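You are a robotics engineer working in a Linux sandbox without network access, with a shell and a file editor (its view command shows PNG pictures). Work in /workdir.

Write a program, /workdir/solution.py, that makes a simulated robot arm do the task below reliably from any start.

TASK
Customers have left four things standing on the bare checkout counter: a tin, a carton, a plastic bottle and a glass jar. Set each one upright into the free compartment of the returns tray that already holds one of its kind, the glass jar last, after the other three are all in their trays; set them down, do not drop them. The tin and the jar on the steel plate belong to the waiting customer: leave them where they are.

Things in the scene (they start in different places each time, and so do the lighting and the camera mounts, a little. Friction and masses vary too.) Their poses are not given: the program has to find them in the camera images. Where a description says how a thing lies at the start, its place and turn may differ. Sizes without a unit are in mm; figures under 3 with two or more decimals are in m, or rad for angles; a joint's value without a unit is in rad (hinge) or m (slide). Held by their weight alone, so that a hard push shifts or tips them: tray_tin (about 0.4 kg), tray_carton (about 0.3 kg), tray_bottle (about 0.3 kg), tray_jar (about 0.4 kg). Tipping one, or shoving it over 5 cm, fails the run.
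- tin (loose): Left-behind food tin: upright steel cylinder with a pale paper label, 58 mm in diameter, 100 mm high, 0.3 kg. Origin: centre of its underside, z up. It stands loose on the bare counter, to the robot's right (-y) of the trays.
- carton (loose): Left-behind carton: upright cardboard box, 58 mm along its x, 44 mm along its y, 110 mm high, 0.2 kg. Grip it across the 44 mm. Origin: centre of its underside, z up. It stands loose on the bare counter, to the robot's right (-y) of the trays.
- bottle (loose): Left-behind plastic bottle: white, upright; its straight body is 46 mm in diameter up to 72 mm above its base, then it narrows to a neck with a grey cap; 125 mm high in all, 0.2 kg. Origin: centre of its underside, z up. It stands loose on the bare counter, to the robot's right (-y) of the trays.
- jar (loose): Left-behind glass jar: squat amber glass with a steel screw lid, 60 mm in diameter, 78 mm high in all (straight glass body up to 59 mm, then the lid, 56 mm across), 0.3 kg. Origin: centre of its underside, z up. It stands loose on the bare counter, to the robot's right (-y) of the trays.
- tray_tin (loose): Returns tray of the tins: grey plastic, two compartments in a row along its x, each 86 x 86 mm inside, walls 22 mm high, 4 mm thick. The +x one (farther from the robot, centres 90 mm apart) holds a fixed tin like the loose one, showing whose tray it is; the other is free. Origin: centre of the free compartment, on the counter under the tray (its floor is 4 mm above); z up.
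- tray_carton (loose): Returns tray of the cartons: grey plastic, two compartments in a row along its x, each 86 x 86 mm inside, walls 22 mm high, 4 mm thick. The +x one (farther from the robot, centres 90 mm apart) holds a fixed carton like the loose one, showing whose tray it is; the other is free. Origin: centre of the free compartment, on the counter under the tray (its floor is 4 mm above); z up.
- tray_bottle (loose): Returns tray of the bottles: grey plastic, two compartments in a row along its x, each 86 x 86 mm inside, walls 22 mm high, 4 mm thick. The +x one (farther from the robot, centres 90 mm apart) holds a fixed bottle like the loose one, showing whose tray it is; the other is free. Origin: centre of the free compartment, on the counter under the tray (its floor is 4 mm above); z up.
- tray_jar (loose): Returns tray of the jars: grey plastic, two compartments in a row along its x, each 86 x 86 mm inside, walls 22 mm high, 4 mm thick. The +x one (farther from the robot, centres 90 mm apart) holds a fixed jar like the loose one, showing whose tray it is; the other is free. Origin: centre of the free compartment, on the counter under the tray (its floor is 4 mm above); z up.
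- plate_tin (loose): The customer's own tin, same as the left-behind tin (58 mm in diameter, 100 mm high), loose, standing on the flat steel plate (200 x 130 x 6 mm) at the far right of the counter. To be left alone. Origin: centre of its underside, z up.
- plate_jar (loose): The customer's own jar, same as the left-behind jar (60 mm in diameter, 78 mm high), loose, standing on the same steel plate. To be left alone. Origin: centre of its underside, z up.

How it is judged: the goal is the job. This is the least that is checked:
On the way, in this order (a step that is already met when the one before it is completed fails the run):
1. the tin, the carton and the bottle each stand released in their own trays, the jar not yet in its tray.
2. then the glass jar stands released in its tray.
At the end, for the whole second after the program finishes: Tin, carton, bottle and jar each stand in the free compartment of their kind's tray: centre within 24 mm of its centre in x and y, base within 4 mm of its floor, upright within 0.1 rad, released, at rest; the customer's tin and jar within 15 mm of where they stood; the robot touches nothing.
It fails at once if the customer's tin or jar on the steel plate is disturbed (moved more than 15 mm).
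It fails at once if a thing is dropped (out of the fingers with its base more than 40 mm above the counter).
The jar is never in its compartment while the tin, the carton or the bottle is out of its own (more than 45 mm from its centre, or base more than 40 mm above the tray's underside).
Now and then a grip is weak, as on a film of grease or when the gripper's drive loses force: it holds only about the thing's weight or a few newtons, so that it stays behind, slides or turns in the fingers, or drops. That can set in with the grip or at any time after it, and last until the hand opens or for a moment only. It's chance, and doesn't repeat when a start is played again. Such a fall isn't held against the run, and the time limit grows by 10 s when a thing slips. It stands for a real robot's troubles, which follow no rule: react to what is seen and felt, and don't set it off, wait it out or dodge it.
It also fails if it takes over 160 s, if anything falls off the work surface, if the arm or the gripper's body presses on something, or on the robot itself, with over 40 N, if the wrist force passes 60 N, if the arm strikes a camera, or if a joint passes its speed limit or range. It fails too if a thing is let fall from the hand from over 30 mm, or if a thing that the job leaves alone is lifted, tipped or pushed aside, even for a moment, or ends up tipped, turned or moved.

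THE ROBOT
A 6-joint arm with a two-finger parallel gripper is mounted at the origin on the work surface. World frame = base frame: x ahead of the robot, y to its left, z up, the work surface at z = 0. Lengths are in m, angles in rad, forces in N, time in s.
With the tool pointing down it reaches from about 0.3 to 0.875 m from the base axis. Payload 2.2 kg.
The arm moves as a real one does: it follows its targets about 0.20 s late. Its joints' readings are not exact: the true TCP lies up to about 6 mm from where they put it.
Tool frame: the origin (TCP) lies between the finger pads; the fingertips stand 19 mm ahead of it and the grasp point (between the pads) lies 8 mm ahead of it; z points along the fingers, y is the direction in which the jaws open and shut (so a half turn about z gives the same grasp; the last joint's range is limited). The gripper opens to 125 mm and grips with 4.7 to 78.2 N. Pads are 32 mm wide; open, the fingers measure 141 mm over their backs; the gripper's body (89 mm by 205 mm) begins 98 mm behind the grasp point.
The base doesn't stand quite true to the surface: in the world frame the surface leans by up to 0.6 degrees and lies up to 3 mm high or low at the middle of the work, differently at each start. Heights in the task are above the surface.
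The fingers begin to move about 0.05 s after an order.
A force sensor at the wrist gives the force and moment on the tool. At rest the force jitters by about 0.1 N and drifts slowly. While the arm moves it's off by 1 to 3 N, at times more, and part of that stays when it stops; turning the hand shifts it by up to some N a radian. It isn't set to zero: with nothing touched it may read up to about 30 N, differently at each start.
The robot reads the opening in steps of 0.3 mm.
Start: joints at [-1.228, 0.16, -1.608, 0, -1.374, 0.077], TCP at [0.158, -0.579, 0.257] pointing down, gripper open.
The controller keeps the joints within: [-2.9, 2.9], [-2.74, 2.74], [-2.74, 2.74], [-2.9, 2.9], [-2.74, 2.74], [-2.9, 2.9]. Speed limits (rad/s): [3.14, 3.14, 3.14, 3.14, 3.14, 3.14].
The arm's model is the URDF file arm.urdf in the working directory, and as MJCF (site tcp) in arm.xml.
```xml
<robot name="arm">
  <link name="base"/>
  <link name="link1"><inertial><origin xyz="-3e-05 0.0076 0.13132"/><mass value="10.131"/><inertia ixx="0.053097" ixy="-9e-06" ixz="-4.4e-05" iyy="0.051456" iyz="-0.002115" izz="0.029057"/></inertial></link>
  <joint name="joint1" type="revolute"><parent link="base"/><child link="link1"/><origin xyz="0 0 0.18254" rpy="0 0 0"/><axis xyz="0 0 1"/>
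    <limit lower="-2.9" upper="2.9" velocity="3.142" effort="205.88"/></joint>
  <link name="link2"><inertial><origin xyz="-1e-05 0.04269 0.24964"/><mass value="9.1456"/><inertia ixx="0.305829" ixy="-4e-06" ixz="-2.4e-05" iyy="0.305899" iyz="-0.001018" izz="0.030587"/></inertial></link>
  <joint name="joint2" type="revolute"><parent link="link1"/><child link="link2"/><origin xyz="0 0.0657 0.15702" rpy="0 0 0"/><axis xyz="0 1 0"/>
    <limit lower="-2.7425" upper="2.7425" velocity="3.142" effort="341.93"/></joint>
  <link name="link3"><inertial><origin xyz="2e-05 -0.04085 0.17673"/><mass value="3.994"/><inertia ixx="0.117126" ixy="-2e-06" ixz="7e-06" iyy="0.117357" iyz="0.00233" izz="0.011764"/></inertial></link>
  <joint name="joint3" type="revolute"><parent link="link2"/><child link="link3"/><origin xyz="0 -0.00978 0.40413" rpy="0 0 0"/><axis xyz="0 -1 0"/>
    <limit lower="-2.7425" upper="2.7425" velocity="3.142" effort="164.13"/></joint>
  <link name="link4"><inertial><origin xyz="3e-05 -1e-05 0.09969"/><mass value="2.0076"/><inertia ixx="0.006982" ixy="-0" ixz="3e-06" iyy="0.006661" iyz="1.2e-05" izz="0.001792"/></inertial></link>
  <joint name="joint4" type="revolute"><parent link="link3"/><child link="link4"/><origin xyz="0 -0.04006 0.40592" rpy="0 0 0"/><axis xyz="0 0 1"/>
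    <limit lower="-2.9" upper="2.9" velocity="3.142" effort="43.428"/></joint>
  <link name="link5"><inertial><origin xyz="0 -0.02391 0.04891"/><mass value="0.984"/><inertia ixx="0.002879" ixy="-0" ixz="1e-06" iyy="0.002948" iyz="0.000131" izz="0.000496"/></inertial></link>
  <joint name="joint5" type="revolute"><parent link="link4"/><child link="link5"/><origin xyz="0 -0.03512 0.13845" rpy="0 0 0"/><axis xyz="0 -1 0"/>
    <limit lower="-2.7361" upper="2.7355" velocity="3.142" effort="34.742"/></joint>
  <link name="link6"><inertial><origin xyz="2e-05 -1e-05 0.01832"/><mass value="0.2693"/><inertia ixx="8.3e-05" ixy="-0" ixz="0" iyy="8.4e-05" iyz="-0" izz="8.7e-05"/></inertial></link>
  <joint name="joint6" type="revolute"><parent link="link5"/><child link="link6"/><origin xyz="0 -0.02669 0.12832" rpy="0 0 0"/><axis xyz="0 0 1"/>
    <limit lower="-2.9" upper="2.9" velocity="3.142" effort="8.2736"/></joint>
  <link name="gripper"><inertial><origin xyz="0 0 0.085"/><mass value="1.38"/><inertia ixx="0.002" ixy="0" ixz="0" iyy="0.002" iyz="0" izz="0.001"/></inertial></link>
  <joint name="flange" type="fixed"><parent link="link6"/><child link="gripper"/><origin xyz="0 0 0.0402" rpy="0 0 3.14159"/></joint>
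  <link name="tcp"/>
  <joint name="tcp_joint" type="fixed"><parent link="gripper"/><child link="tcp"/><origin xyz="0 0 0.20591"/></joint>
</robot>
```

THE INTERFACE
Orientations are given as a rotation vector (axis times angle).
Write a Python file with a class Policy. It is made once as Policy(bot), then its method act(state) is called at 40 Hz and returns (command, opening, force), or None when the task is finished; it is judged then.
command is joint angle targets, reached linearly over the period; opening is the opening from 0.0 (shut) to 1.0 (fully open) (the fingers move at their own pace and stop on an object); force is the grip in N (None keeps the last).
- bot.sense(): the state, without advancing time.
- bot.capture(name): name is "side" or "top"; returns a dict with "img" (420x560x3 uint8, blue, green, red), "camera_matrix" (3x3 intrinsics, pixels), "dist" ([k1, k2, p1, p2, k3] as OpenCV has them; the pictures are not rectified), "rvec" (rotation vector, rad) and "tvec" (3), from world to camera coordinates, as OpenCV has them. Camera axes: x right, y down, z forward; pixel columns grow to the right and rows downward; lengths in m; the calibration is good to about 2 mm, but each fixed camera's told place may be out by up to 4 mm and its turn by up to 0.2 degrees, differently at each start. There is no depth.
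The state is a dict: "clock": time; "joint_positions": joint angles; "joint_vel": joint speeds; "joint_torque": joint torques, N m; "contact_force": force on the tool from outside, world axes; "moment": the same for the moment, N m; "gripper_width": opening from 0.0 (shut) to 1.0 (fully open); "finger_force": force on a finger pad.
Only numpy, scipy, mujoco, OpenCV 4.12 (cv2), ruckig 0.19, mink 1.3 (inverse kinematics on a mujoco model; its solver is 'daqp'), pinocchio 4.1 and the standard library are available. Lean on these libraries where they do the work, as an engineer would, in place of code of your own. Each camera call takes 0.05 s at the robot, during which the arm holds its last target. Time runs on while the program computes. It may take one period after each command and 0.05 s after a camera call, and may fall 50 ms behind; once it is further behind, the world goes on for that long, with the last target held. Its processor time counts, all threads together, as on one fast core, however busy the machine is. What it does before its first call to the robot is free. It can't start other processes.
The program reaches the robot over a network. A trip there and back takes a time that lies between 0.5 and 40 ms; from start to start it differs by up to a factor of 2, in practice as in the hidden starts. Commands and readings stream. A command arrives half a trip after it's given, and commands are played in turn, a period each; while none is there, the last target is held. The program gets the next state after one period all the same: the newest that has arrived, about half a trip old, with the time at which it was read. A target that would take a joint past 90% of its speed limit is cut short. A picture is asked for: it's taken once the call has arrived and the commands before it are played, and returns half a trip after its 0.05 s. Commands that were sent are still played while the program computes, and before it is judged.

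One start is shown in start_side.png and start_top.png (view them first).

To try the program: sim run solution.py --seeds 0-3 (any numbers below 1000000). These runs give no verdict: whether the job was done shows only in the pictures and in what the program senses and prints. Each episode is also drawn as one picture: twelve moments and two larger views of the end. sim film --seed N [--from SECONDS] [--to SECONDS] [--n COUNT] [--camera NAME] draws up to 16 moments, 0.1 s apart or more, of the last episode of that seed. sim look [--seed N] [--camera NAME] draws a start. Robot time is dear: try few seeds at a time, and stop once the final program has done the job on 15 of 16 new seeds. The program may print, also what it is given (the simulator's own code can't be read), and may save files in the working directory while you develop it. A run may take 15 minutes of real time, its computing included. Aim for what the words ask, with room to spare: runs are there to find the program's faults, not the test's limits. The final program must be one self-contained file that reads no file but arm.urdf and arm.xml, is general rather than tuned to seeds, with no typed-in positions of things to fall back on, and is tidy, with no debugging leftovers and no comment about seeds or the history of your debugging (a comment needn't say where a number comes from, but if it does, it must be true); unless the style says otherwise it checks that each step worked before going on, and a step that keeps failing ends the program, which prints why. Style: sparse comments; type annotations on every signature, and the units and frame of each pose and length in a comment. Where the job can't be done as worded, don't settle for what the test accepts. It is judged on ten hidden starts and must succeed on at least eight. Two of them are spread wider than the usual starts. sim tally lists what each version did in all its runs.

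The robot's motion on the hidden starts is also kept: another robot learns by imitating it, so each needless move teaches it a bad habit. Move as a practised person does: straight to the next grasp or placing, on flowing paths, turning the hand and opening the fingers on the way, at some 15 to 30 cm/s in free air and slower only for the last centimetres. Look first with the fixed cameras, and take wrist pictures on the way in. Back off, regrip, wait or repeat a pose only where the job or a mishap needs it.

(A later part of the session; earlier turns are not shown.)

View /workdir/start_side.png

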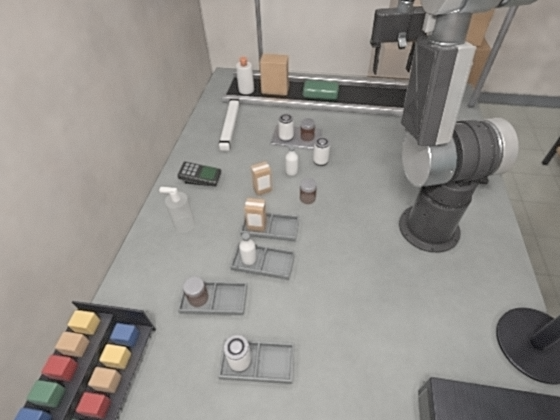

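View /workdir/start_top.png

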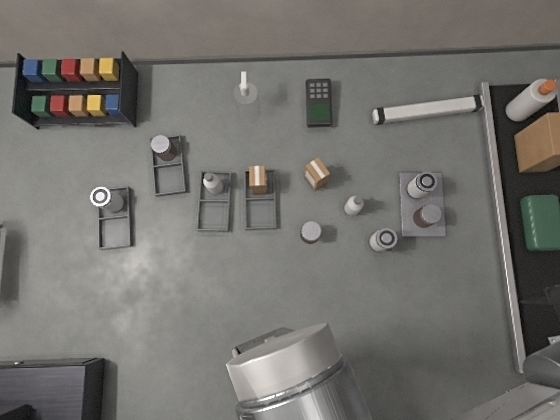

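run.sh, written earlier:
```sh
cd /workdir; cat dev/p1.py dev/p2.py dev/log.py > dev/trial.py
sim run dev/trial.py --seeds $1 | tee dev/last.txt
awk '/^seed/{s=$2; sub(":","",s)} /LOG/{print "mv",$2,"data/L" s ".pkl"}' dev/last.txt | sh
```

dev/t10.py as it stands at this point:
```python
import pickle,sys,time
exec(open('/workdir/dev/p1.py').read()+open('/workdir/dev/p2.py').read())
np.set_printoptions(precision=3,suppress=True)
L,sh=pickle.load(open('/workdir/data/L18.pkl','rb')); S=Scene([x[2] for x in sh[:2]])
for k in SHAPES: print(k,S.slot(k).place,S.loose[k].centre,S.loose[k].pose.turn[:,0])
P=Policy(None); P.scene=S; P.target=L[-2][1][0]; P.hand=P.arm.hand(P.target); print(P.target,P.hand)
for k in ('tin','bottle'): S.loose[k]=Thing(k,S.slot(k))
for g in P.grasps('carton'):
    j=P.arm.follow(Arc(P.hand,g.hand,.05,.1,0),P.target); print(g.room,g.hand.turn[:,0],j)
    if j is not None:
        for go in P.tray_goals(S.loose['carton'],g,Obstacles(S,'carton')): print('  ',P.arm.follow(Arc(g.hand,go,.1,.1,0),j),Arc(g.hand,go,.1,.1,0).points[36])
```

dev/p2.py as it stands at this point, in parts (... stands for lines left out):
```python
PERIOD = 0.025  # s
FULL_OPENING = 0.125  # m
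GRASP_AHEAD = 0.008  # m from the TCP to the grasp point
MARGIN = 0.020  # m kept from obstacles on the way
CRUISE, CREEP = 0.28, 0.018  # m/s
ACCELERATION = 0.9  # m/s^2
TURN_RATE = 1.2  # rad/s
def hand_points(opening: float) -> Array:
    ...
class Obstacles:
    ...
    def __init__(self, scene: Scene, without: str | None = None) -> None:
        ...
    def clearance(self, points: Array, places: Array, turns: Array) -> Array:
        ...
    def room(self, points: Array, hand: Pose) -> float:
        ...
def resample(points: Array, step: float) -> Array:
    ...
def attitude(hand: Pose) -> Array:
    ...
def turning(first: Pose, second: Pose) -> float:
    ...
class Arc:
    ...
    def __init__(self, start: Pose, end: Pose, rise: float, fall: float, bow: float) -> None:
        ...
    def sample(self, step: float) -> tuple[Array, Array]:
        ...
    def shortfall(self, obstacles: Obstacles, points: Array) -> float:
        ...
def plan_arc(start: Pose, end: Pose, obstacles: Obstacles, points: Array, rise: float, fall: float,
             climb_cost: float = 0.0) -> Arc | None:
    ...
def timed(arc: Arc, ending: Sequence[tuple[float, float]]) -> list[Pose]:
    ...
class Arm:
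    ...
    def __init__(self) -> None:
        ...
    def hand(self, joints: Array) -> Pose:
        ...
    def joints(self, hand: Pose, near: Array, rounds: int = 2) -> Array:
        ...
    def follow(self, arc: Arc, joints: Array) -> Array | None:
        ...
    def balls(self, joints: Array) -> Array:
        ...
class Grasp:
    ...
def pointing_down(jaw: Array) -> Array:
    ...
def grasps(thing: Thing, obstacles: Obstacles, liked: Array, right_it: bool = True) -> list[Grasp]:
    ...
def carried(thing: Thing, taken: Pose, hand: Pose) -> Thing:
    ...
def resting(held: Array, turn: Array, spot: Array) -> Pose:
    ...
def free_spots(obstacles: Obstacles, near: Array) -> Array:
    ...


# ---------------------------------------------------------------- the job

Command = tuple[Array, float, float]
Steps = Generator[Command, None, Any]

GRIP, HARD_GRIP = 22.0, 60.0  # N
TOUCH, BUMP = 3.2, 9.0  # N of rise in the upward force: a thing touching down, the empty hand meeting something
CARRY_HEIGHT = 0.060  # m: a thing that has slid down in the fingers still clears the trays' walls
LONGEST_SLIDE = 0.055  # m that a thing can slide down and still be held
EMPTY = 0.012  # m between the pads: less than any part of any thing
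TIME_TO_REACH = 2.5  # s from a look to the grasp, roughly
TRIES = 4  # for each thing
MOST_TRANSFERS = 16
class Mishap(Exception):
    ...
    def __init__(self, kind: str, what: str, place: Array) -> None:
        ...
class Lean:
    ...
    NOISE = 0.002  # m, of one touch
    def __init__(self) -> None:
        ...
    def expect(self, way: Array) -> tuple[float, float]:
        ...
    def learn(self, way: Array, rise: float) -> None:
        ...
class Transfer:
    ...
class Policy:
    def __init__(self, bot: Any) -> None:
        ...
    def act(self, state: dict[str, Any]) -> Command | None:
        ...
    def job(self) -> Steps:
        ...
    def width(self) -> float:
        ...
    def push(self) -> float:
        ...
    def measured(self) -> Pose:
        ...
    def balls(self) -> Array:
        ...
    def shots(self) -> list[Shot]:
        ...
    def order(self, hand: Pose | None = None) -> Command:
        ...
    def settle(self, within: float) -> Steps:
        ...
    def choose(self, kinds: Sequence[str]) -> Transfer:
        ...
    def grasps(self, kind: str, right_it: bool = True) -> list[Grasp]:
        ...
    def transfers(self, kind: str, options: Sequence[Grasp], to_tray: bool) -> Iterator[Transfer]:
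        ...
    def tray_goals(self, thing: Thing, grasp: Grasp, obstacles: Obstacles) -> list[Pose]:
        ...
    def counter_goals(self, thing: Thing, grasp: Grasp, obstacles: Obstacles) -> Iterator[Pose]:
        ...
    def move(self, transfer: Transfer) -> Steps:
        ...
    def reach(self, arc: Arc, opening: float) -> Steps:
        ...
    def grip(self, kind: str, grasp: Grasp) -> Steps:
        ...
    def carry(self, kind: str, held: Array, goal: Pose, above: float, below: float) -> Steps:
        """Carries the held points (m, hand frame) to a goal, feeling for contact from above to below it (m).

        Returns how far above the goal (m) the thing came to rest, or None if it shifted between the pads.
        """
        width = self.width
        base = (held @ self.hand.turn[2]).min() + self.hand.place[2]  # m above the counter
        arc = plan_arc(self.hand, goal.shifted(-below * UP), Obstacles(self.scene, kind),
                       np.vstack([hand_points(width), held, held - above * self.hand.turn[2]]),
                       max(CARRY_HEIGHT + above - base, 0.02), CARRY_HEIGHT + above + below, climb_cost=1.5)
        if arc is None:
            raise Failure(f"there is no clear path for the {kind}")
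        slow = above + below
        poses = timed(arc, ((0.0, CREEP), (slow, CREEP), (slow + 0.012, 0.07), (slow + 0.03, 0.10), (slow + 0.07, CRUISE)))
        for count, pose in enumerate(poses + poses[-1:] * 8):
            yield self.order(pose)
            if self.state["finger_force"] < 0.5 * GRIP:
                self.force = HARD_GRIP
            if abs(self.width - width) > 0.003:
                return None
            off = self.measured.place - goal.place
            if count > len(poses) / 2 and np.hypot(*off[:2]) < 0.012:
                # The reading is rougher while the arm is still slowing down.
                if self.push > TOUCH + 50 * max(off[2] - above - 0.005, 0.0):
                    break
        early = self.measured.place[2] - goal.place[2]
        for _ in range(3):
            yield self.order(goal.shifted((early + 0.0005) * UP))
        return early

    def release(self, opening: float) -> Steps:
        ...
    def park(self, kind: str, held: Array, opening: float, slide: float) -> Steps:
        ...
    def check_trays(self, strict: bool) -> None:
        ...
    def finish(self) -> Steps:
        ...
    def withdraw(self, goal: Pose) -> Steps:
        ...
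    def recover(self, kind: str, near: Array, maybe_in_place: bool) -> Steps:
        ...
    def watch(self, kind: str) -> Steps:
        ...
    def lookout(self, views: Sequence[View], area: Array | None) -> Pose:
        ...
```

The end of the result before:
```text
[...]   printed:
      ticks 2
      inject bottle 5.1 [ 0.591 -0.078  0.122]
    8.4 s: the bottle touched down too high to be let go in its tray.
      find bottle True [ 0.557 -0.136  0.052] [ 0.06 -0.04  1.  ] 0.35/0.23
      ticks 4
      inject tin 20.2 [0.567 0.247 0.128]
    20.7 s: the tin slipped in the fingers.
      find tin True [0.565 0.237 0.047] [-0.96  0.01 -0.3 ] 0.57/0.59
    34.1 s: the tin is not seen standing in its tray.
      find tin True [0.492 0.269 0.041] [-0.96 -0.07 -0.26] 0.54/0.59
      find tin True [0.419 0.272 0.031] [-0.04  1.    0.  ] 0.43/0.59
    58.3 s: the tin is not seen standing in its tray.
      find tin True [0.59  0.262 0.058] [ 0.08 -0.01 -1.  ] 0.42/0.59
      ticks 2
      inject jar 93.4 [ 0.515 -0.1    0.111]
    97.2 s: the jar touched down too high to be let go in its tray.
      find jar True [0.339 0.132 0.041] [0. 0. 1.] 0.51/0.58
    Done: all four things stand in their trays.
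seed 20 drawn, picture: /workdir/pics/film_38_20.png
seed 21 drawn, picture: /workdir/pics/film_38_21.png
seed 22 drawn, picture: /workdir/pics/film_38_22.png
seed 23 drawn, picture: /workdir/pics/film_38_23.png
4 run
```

```bash
cd /workdir; cp data/L2[0-3].pkl data/keep; python dev/plot.py 21 5 27; cp pics/plot.png pics/plot2.png; python dev/plot.py 20 4 24; python - <<'E'
import pickle,numpy as np
exec(open('/workdir/dev/p1.py').read()+open('/workdir/dev/p2.py').read())
A=Arm()
for s in (21,22):
  L,_=pickle.load(open(f'/workdir/data/L{s}.pkl','rb')) 
  F=np.array([l[0]['contact_force'][2] for l in L]); i=F.argmax()
  for l in L[i-10:i+5]: print('%.3f cmd %.1f act %.1f F %.1f w %.1f %s'%(l[0]['clock'],A.hand(l[1][0]).place[2]*1e3,A.hand(l[0]['joint_positions']).place[2]*1e3,l[0]['contact_force'][2]-F[i-12],l[0]['gripper_width']*125,l[1][1:]))
E
ls -t data | head -5
```

View /workdir/pics/plot.png

View /workdir/pics/film_38_20.png

```text
keep
L23.pkl
L22.pkl
L20.pkl
s19.pkl
Traceback (most recent call last):
  File "/workdir/dev/plot.py", line 3, in <module>
    s=sys.argv[1]; L,shots=pickle.load(open(f'data/L{s}.pkl','rb')); L=L[:-1]
                                       ~~~~^^^^^^^^^^^^^^^^^^^^^^^
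FileNotFoundError: [Errno 2] No such file or directory: 'data/L21.pkl'
Traceback (most recent call last):
  File "<stdin>", line 5, in <module>
FileNotFoundError: [Errno 2] No such file or directory: '/workdir/data/L21.pkl'
```

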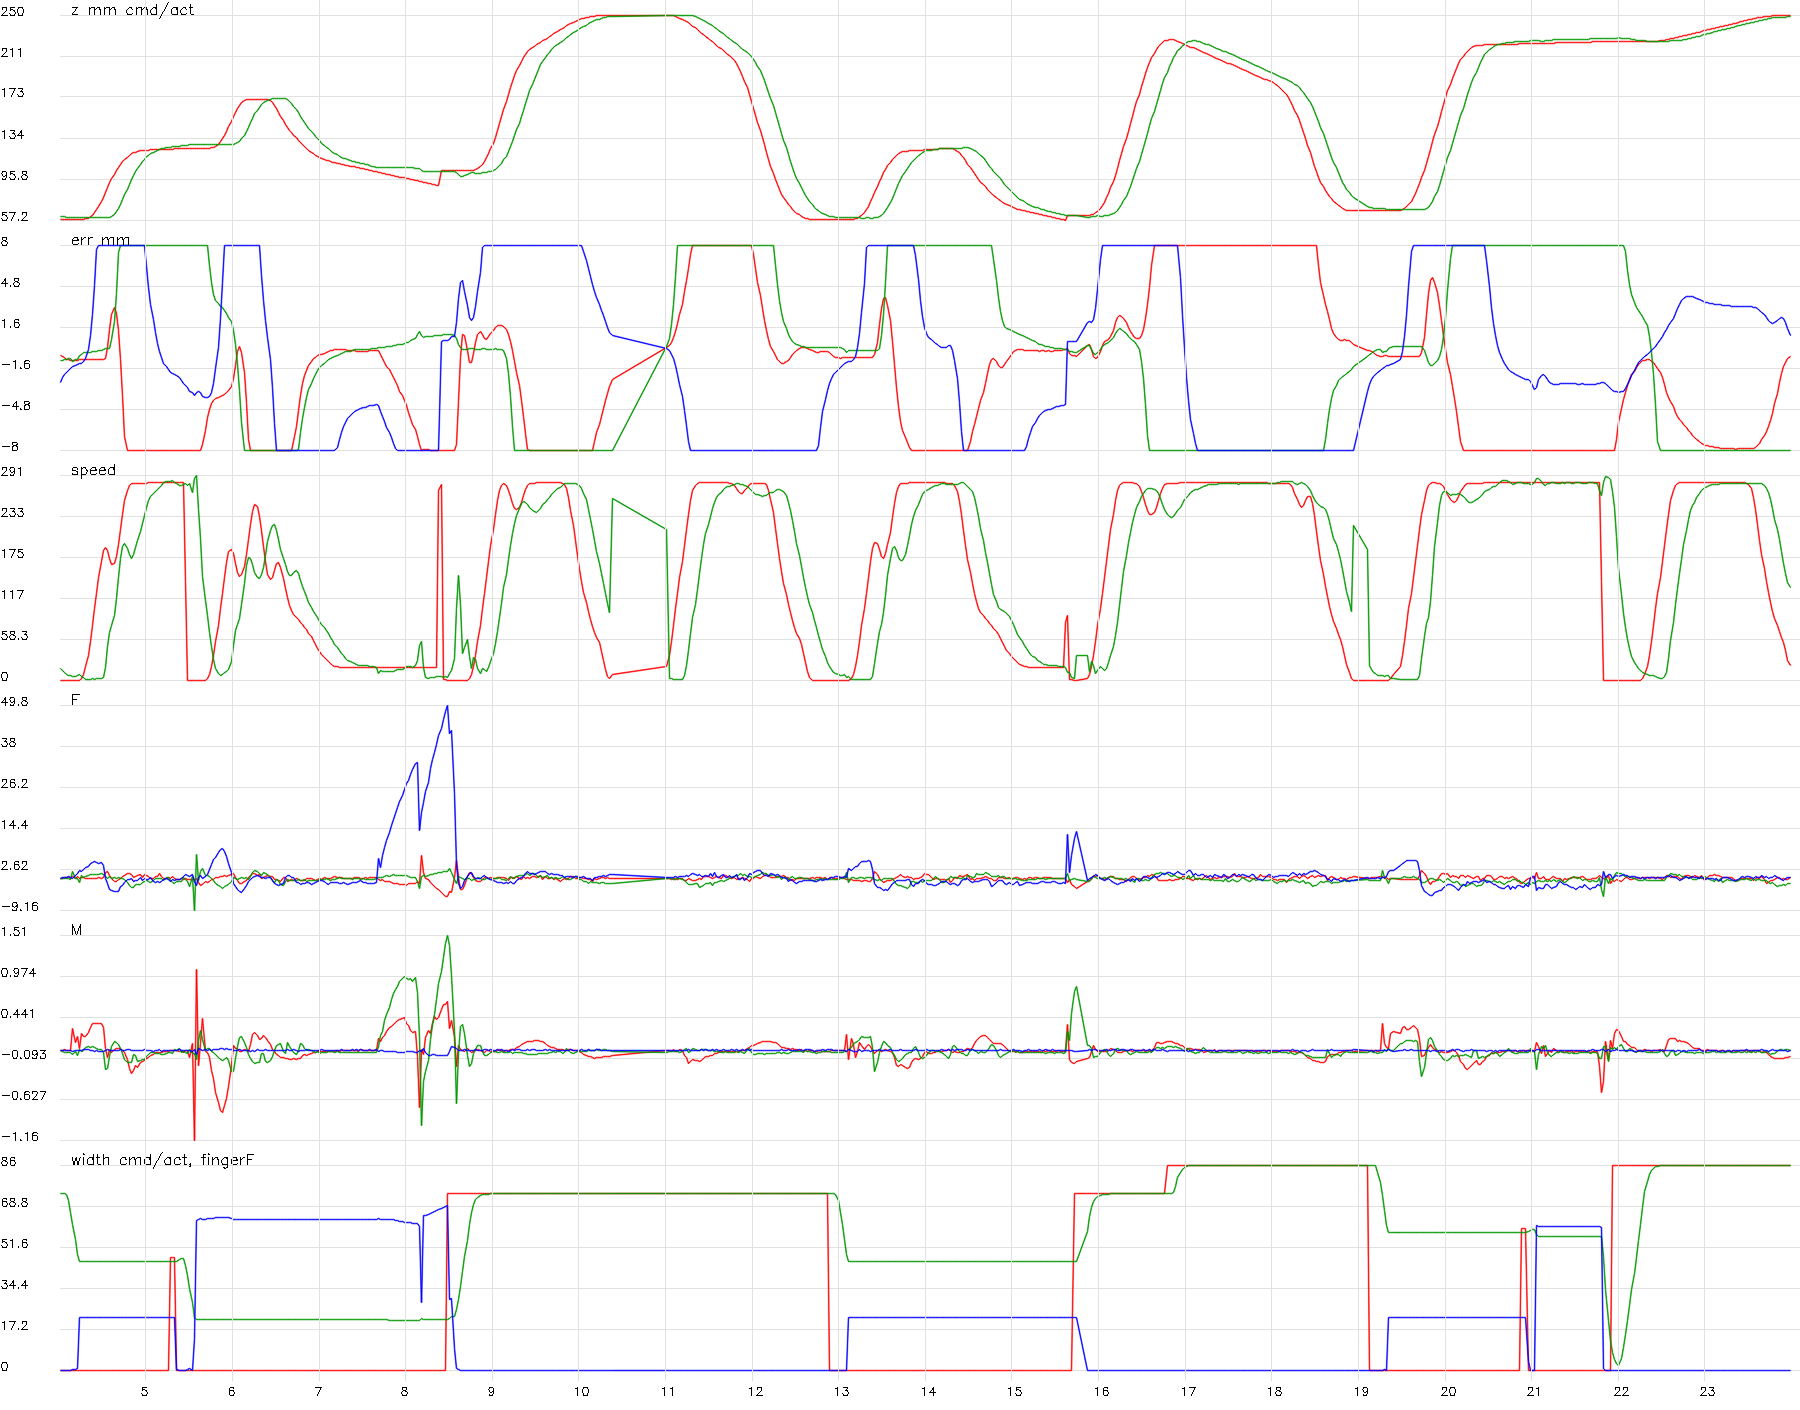

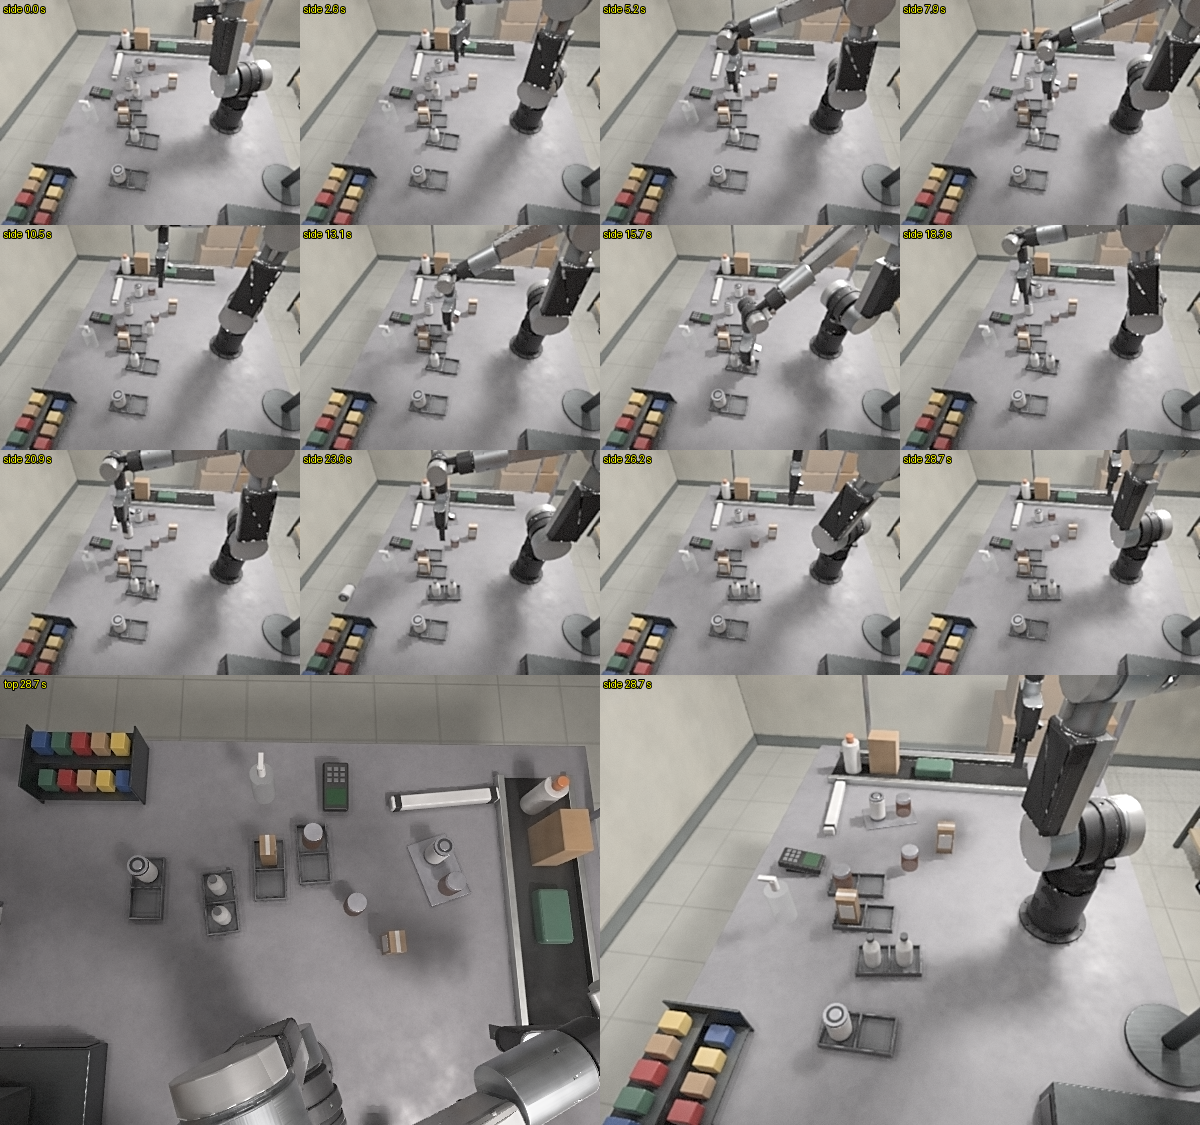

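```bash
cd /workdir; python - <<'E'
import pickle,numpy as np
exec(open('/workdir/dev/p1.py').read()+open('/workdir/dev/p2.py').read())
A=Arm()
for s in (22,23):
  L,_=pickle.load(open(f'/workdir/data/L{s}.pkl','rb')) 
  F=np.array([l[0]['contact_force'][2] for l in L]); i=F.argmax()
  for l in L[i-9:i+7]: print('%.3f cmd %.1f act %.1f F %.1f w %.1f %s %s'%(l[0]['clock'],A.hand(l[1][0]).place[2]*1e3,A.hand(l[0]['joint_positions']).place[2]*1e3,l[0]['contact_force'][2]-F[i-12],l[0]['gripper_width']*125,l[1][2],l[2]))
  L=L[2:120]; c=np.array([l[1][0][0] for l in L]); a=np.array([l[0]['joint_positions'][0] for l in L])
  from scipy.signal import lfilter
  r=[]
  for d in range(0,9):
    for tau in np.arange(.005,.2,.005):
      for n in (1,2,3):
        k=1-np.exp(-.025/tau); y=np.r_[np.zeros(d),c-c[0]][:len(c)]
        for _ in range(n): y=lfilter([k],[1,k-1],y)
        r.append((np.std(y-a),d,tau,n))
  print(sorted(r)[:3])
E
```

```text
11.733 cmd 101.3 act 134.6 F -1.5 w 42.7 60.0 move/carry
11.758 cmd 99.3 act 130.4 F -1.0 w 42.7 60.0 move/carry
11.783 cmd 97.3 act 126.5 F -1.0 w 42.7 60.0 move/carry
11.808 cmd 95.5 act 122.8 F -1.0 w 42.7 60.0 move/carry
11.833 cmd 93.7 act 119.4 F -0.7 w 42.7 60.0 move/carry
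11.858 cmd 117.2 act 116.7 F 33.7 w 42.7 60.0 move/carry
11.883 cmd 117.2 act 116.5 F 24.6 w 42.7 60.0 move/carry
11.908 cmd 117.2 act 116.3 F 40.8 w 42.7 60.0 move/carry
11.933 cmd 117.2 act 116.2 F 51.2 w 42.7 60.0 move/park
11.958 cmd 117.2 act 116.1 F 56.6 w 42.7 60.0 move/park
11.983 cmd 117.2 act 116.1 F 52.4 w 42.7 60.0 move/park
12.008 cmd 117.2 act 116.1 F 42.2 w 42.7 60.0 move/park
12.033 cmd 117.2 act 116.1 F 32.5 w 42.7 60.0 move/park
12.058 cmd 117.2 act 116.2 F 23.8 w 42.7 60.0 move/park
12.083 cmd 117.2 act 116.2 F 16.6 w 42.7 60.0 move/park
12.108 cmd 117.2 act 116.2 F 10.9 w 42.7 60.0 move/park
[(np.float64(0.0008466885472796444), 5, np.float64(0.049999999999999996), 3), (np.float64(0.0009055418589352145), 7, np.float64(0.08), 1), (np.float64(0.0010461829589933022), 7, np.float64(0.07500000000000001), 1)]
20.275 cmd 121.9 act 131.3 F 1.2 w 58.5 60.0 move/carry
20.300 cmd 119.8 act 131.1 F 0.8 w 59.0 60.0 move/carry
20.325 cmd 117.4 act 130.9 F 1.3 w 59.0 60.0 move/carry
20.350 cmd 114.9 act 130.4 F 2.9 w 59.0 60.0 move/carry
20.375 cmd 112.3 act 130.0 F 4.7 w 56.2 60.0 move/carry
20.400 cmd 112.3 act 130.1 F 16.0 w 52.0 60.0 move/park
20.425 cmd 112.3 act 130.7 F 32.8 w 46.6 60.0 move/park
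20.450 cmd 112.3 act 131.4 F 40.7 w 40.6 60.0 move/park
20.475 cmd 112.3 act 132.1 F 46.9 w 34.4 60.0 move/park
20.500 cmd 112.3 act 132.6 F 52.7 w 28.2 60.0 move/park
20.525 cmd 112.3 act 133.0 F 49.9 w 23.0 60.0 move/park
20.550 cmd 112.3 act 132.7 F 49.5 w 20.5 60.0 move/park
20.575 cmd 112.3 act 132.1 F 47.9 w 19.4 60.0 move/park
20.600 cmd 112.3 act 131.3 F 46.6 w 18.9 60.0 move/park
20.625 cmd 112.3 act 130.7 F 43.7 w 17.9 60.0 move/park
20.650 cmd 112.3 act 130.0 F 31.5 w 11.9 22.0 move/park/release
[(np.float64(0.0008448217189043199), 5, np.float64(0.065), 2), (np.float64(0.0008910949249971218), 7, np.float64(0.07), 1), (np.float64(0.0009069189618646057), 6, np.float64(0.095), 1)]
```

```bash
cd /workdir; python - <<'E'
s=open('dev/p2.py').read()
def rep(a,b):
    global s
    assert a in s,a
    s=s.replace(a,b)
rep("GRIP, HARD_GRIP = 22.0, 60.0  # N","GRIP, HARD_GRIP = 18.0, 60.0  # N ordered: as a rule, and while the pads show too little of it")
rep('''        poses = timed(arc, ((0.0, CREEP), (slow, CREEP), (slow + 0.012, 0.07), (slow + 0.03, 0.10), (slow + 0.07, CRUISE)))
''','''        poses = timed(arc, ((0.0, CREEP), (slow, CREEP), (slow + 0.012, 0.075), (slow + 0.045, 0.085),
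                            (slow + 0.08, CRUISE)))
        summit = np.argmax([pose.place[2] for pose in poses])
''')
rep('''                self.force = HARD_GRIP
            if abs(self.width - width) > 0.003:
''','''                self.force = HARD_GRIP
            elif self.state["finger_force"] > 1.3 * GRIP:
                self.force = GRIP
            if abs(self.width - width) > 0.003:
                self.force = GRIP
                yield self.order(pose.shifted(max(self.measured.place[2] + 0.005 - pose.place[2], 0.0) * UP))
''')
rep("if count > len(poses) / 2 and np.hypot(*off[:2]) < 0.012:","if count > summit and np.hypot(*off[:2]) < 0.02:")
open('dev/p2.py','w').write(s)
E
echo '{"verb":0,"kinds":["tin","carton","bottle","jar"],"n":3,"frac":[-0.3,0.9],"ticks":[2,3,3,4]}' > dev/cfg.json
bash dev/run.sh 20-22 | grep -v -e LOG
```

View /workdir/pics/film_38_23.png

```text
seed 20: ran (37.61 s, 1.43 s of it while the program computed)
  peaks (forces smoothed over 0.04 s; joint_speed as a share of its limit): {'wrist_N': 10.87, 'joint_speed': 0.36}
  printed:
      ticks 3
      inject tin 11.5 [ 0.658 -0.22   0.072]
      ticks 3
      inject carton 21.9 [ 0.404 -0.064  0.137]
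    22.3 s: the carton slipped in the fingers.
      find carton True [ 0.396 -0.067  0.054] [-0.13  0.09  0.99] 0.57/0.50
      ticks 2
      inject jar 32.4 [ 0.463 -0.171  0.053]
    Done: all four things stand in their trays.
seed 21: ran (61.28 s, 2.52 s of it while the program computed)
  peaks (forces smoothed over 0.04 s; joint_speed as a share of its limit): {'wrist_N': 36.09, 'joint_speed': 0.25}
  printed:
      ticks 2
      inject carton 5.7 [0.492 0.023 0.184]
    11.1 s: the carton touched down too high to be let go in its tray.
      find carton True [0.318 0.307 0.057] [0. 0. 1.] 0.58/0.48
      ticks 2
      inject tin 32.9 [ 0.482 -0.011  0.189]
    37.8 s: the tin touched down too high to be let go in its tray.
      find tin True [0.331 0.33  0.052] [0. 0. 1.] 0.56/0.45
      ticks 3
      inject jar 50.9 [ 0.57  -0.203  0.112]
    51.3 s: the jar slipped in the fingers.
      find jar True [ 0.584 -0.208  0.041] [0. 0. 1.] 0.54/0.56
    Done: all four things stand in their trays.
seed 22: ran (30.97 s, 0.74 s of it while the program computed)
  peaks (forces smoothed over 0.04 s; joint_speed as a share of its limit): {'wrist_N': 13.6, 'joint_speed': 0.25}
  printed:
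      ticks 3
      inject tin 4.2 [ 0.572 -0.224  0.072]
      ticks 3
      inject bottle 16.2 [ 0.492 -0.363  0.064]
      ticks 2
      inject jar 23.9 [ 0.468 -0.211  0.053]
    Done: all four things stand in their trays.
seed 20 drawn, picture: /workdir/pics/film_41_20.png
seed 21 drawn, picture: /workdir/pics/film_41_21.png
seed 22 drawn, picture: /workdir/pics/film_41_22.png
3 run
```

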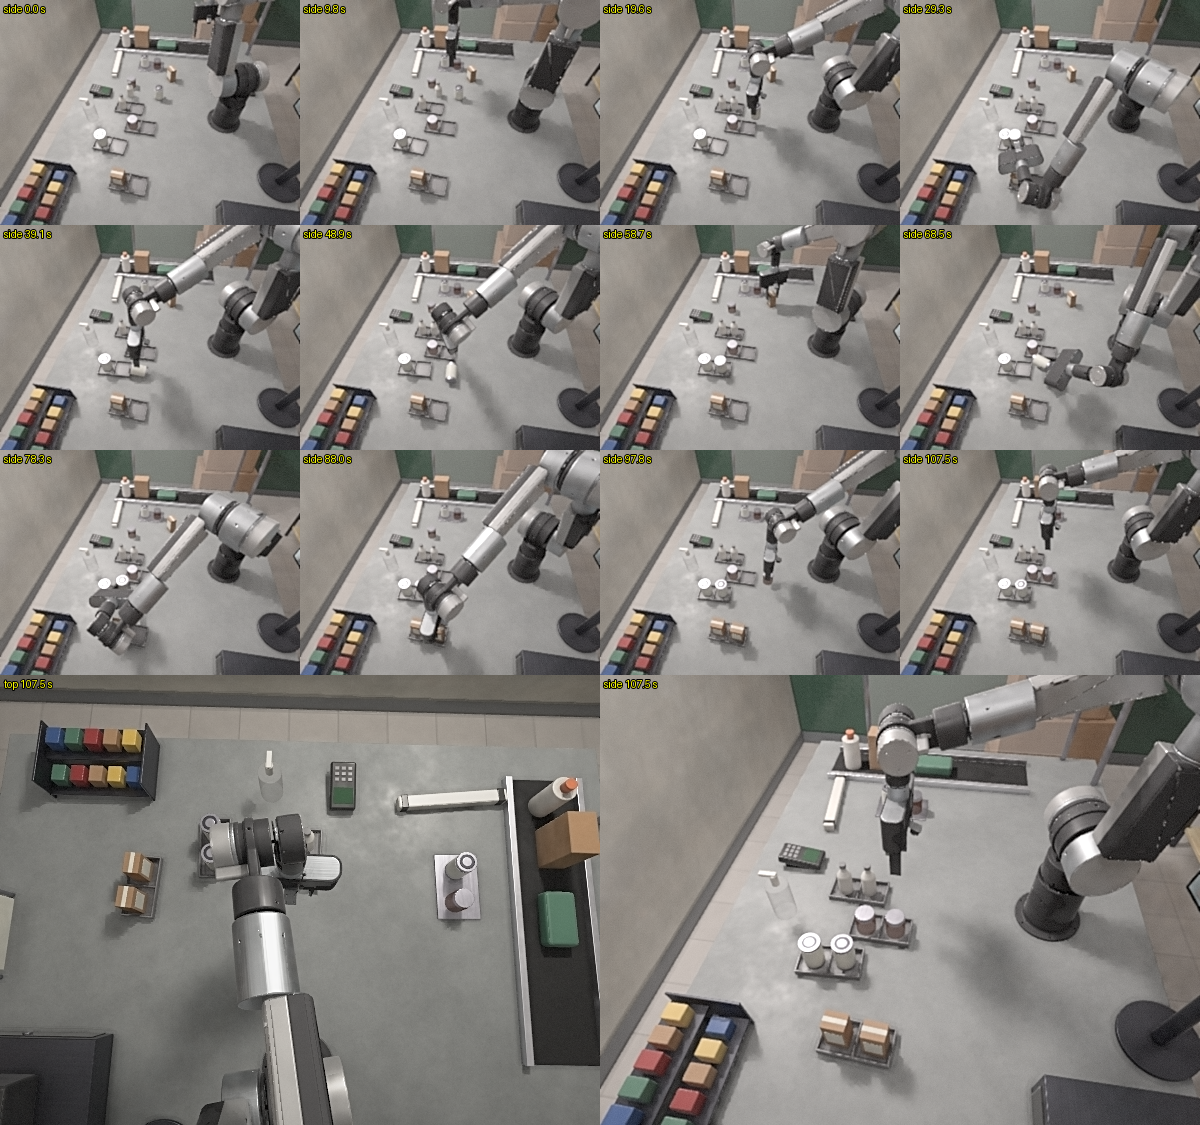

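```bash
cd /workdir; sim film --seed 23 --from 24.5 --to 32 --n 16 --camera top; python dev/plot.py 23 20 35
```

```text
picture: /workdir/pics/part_0_23.png
```

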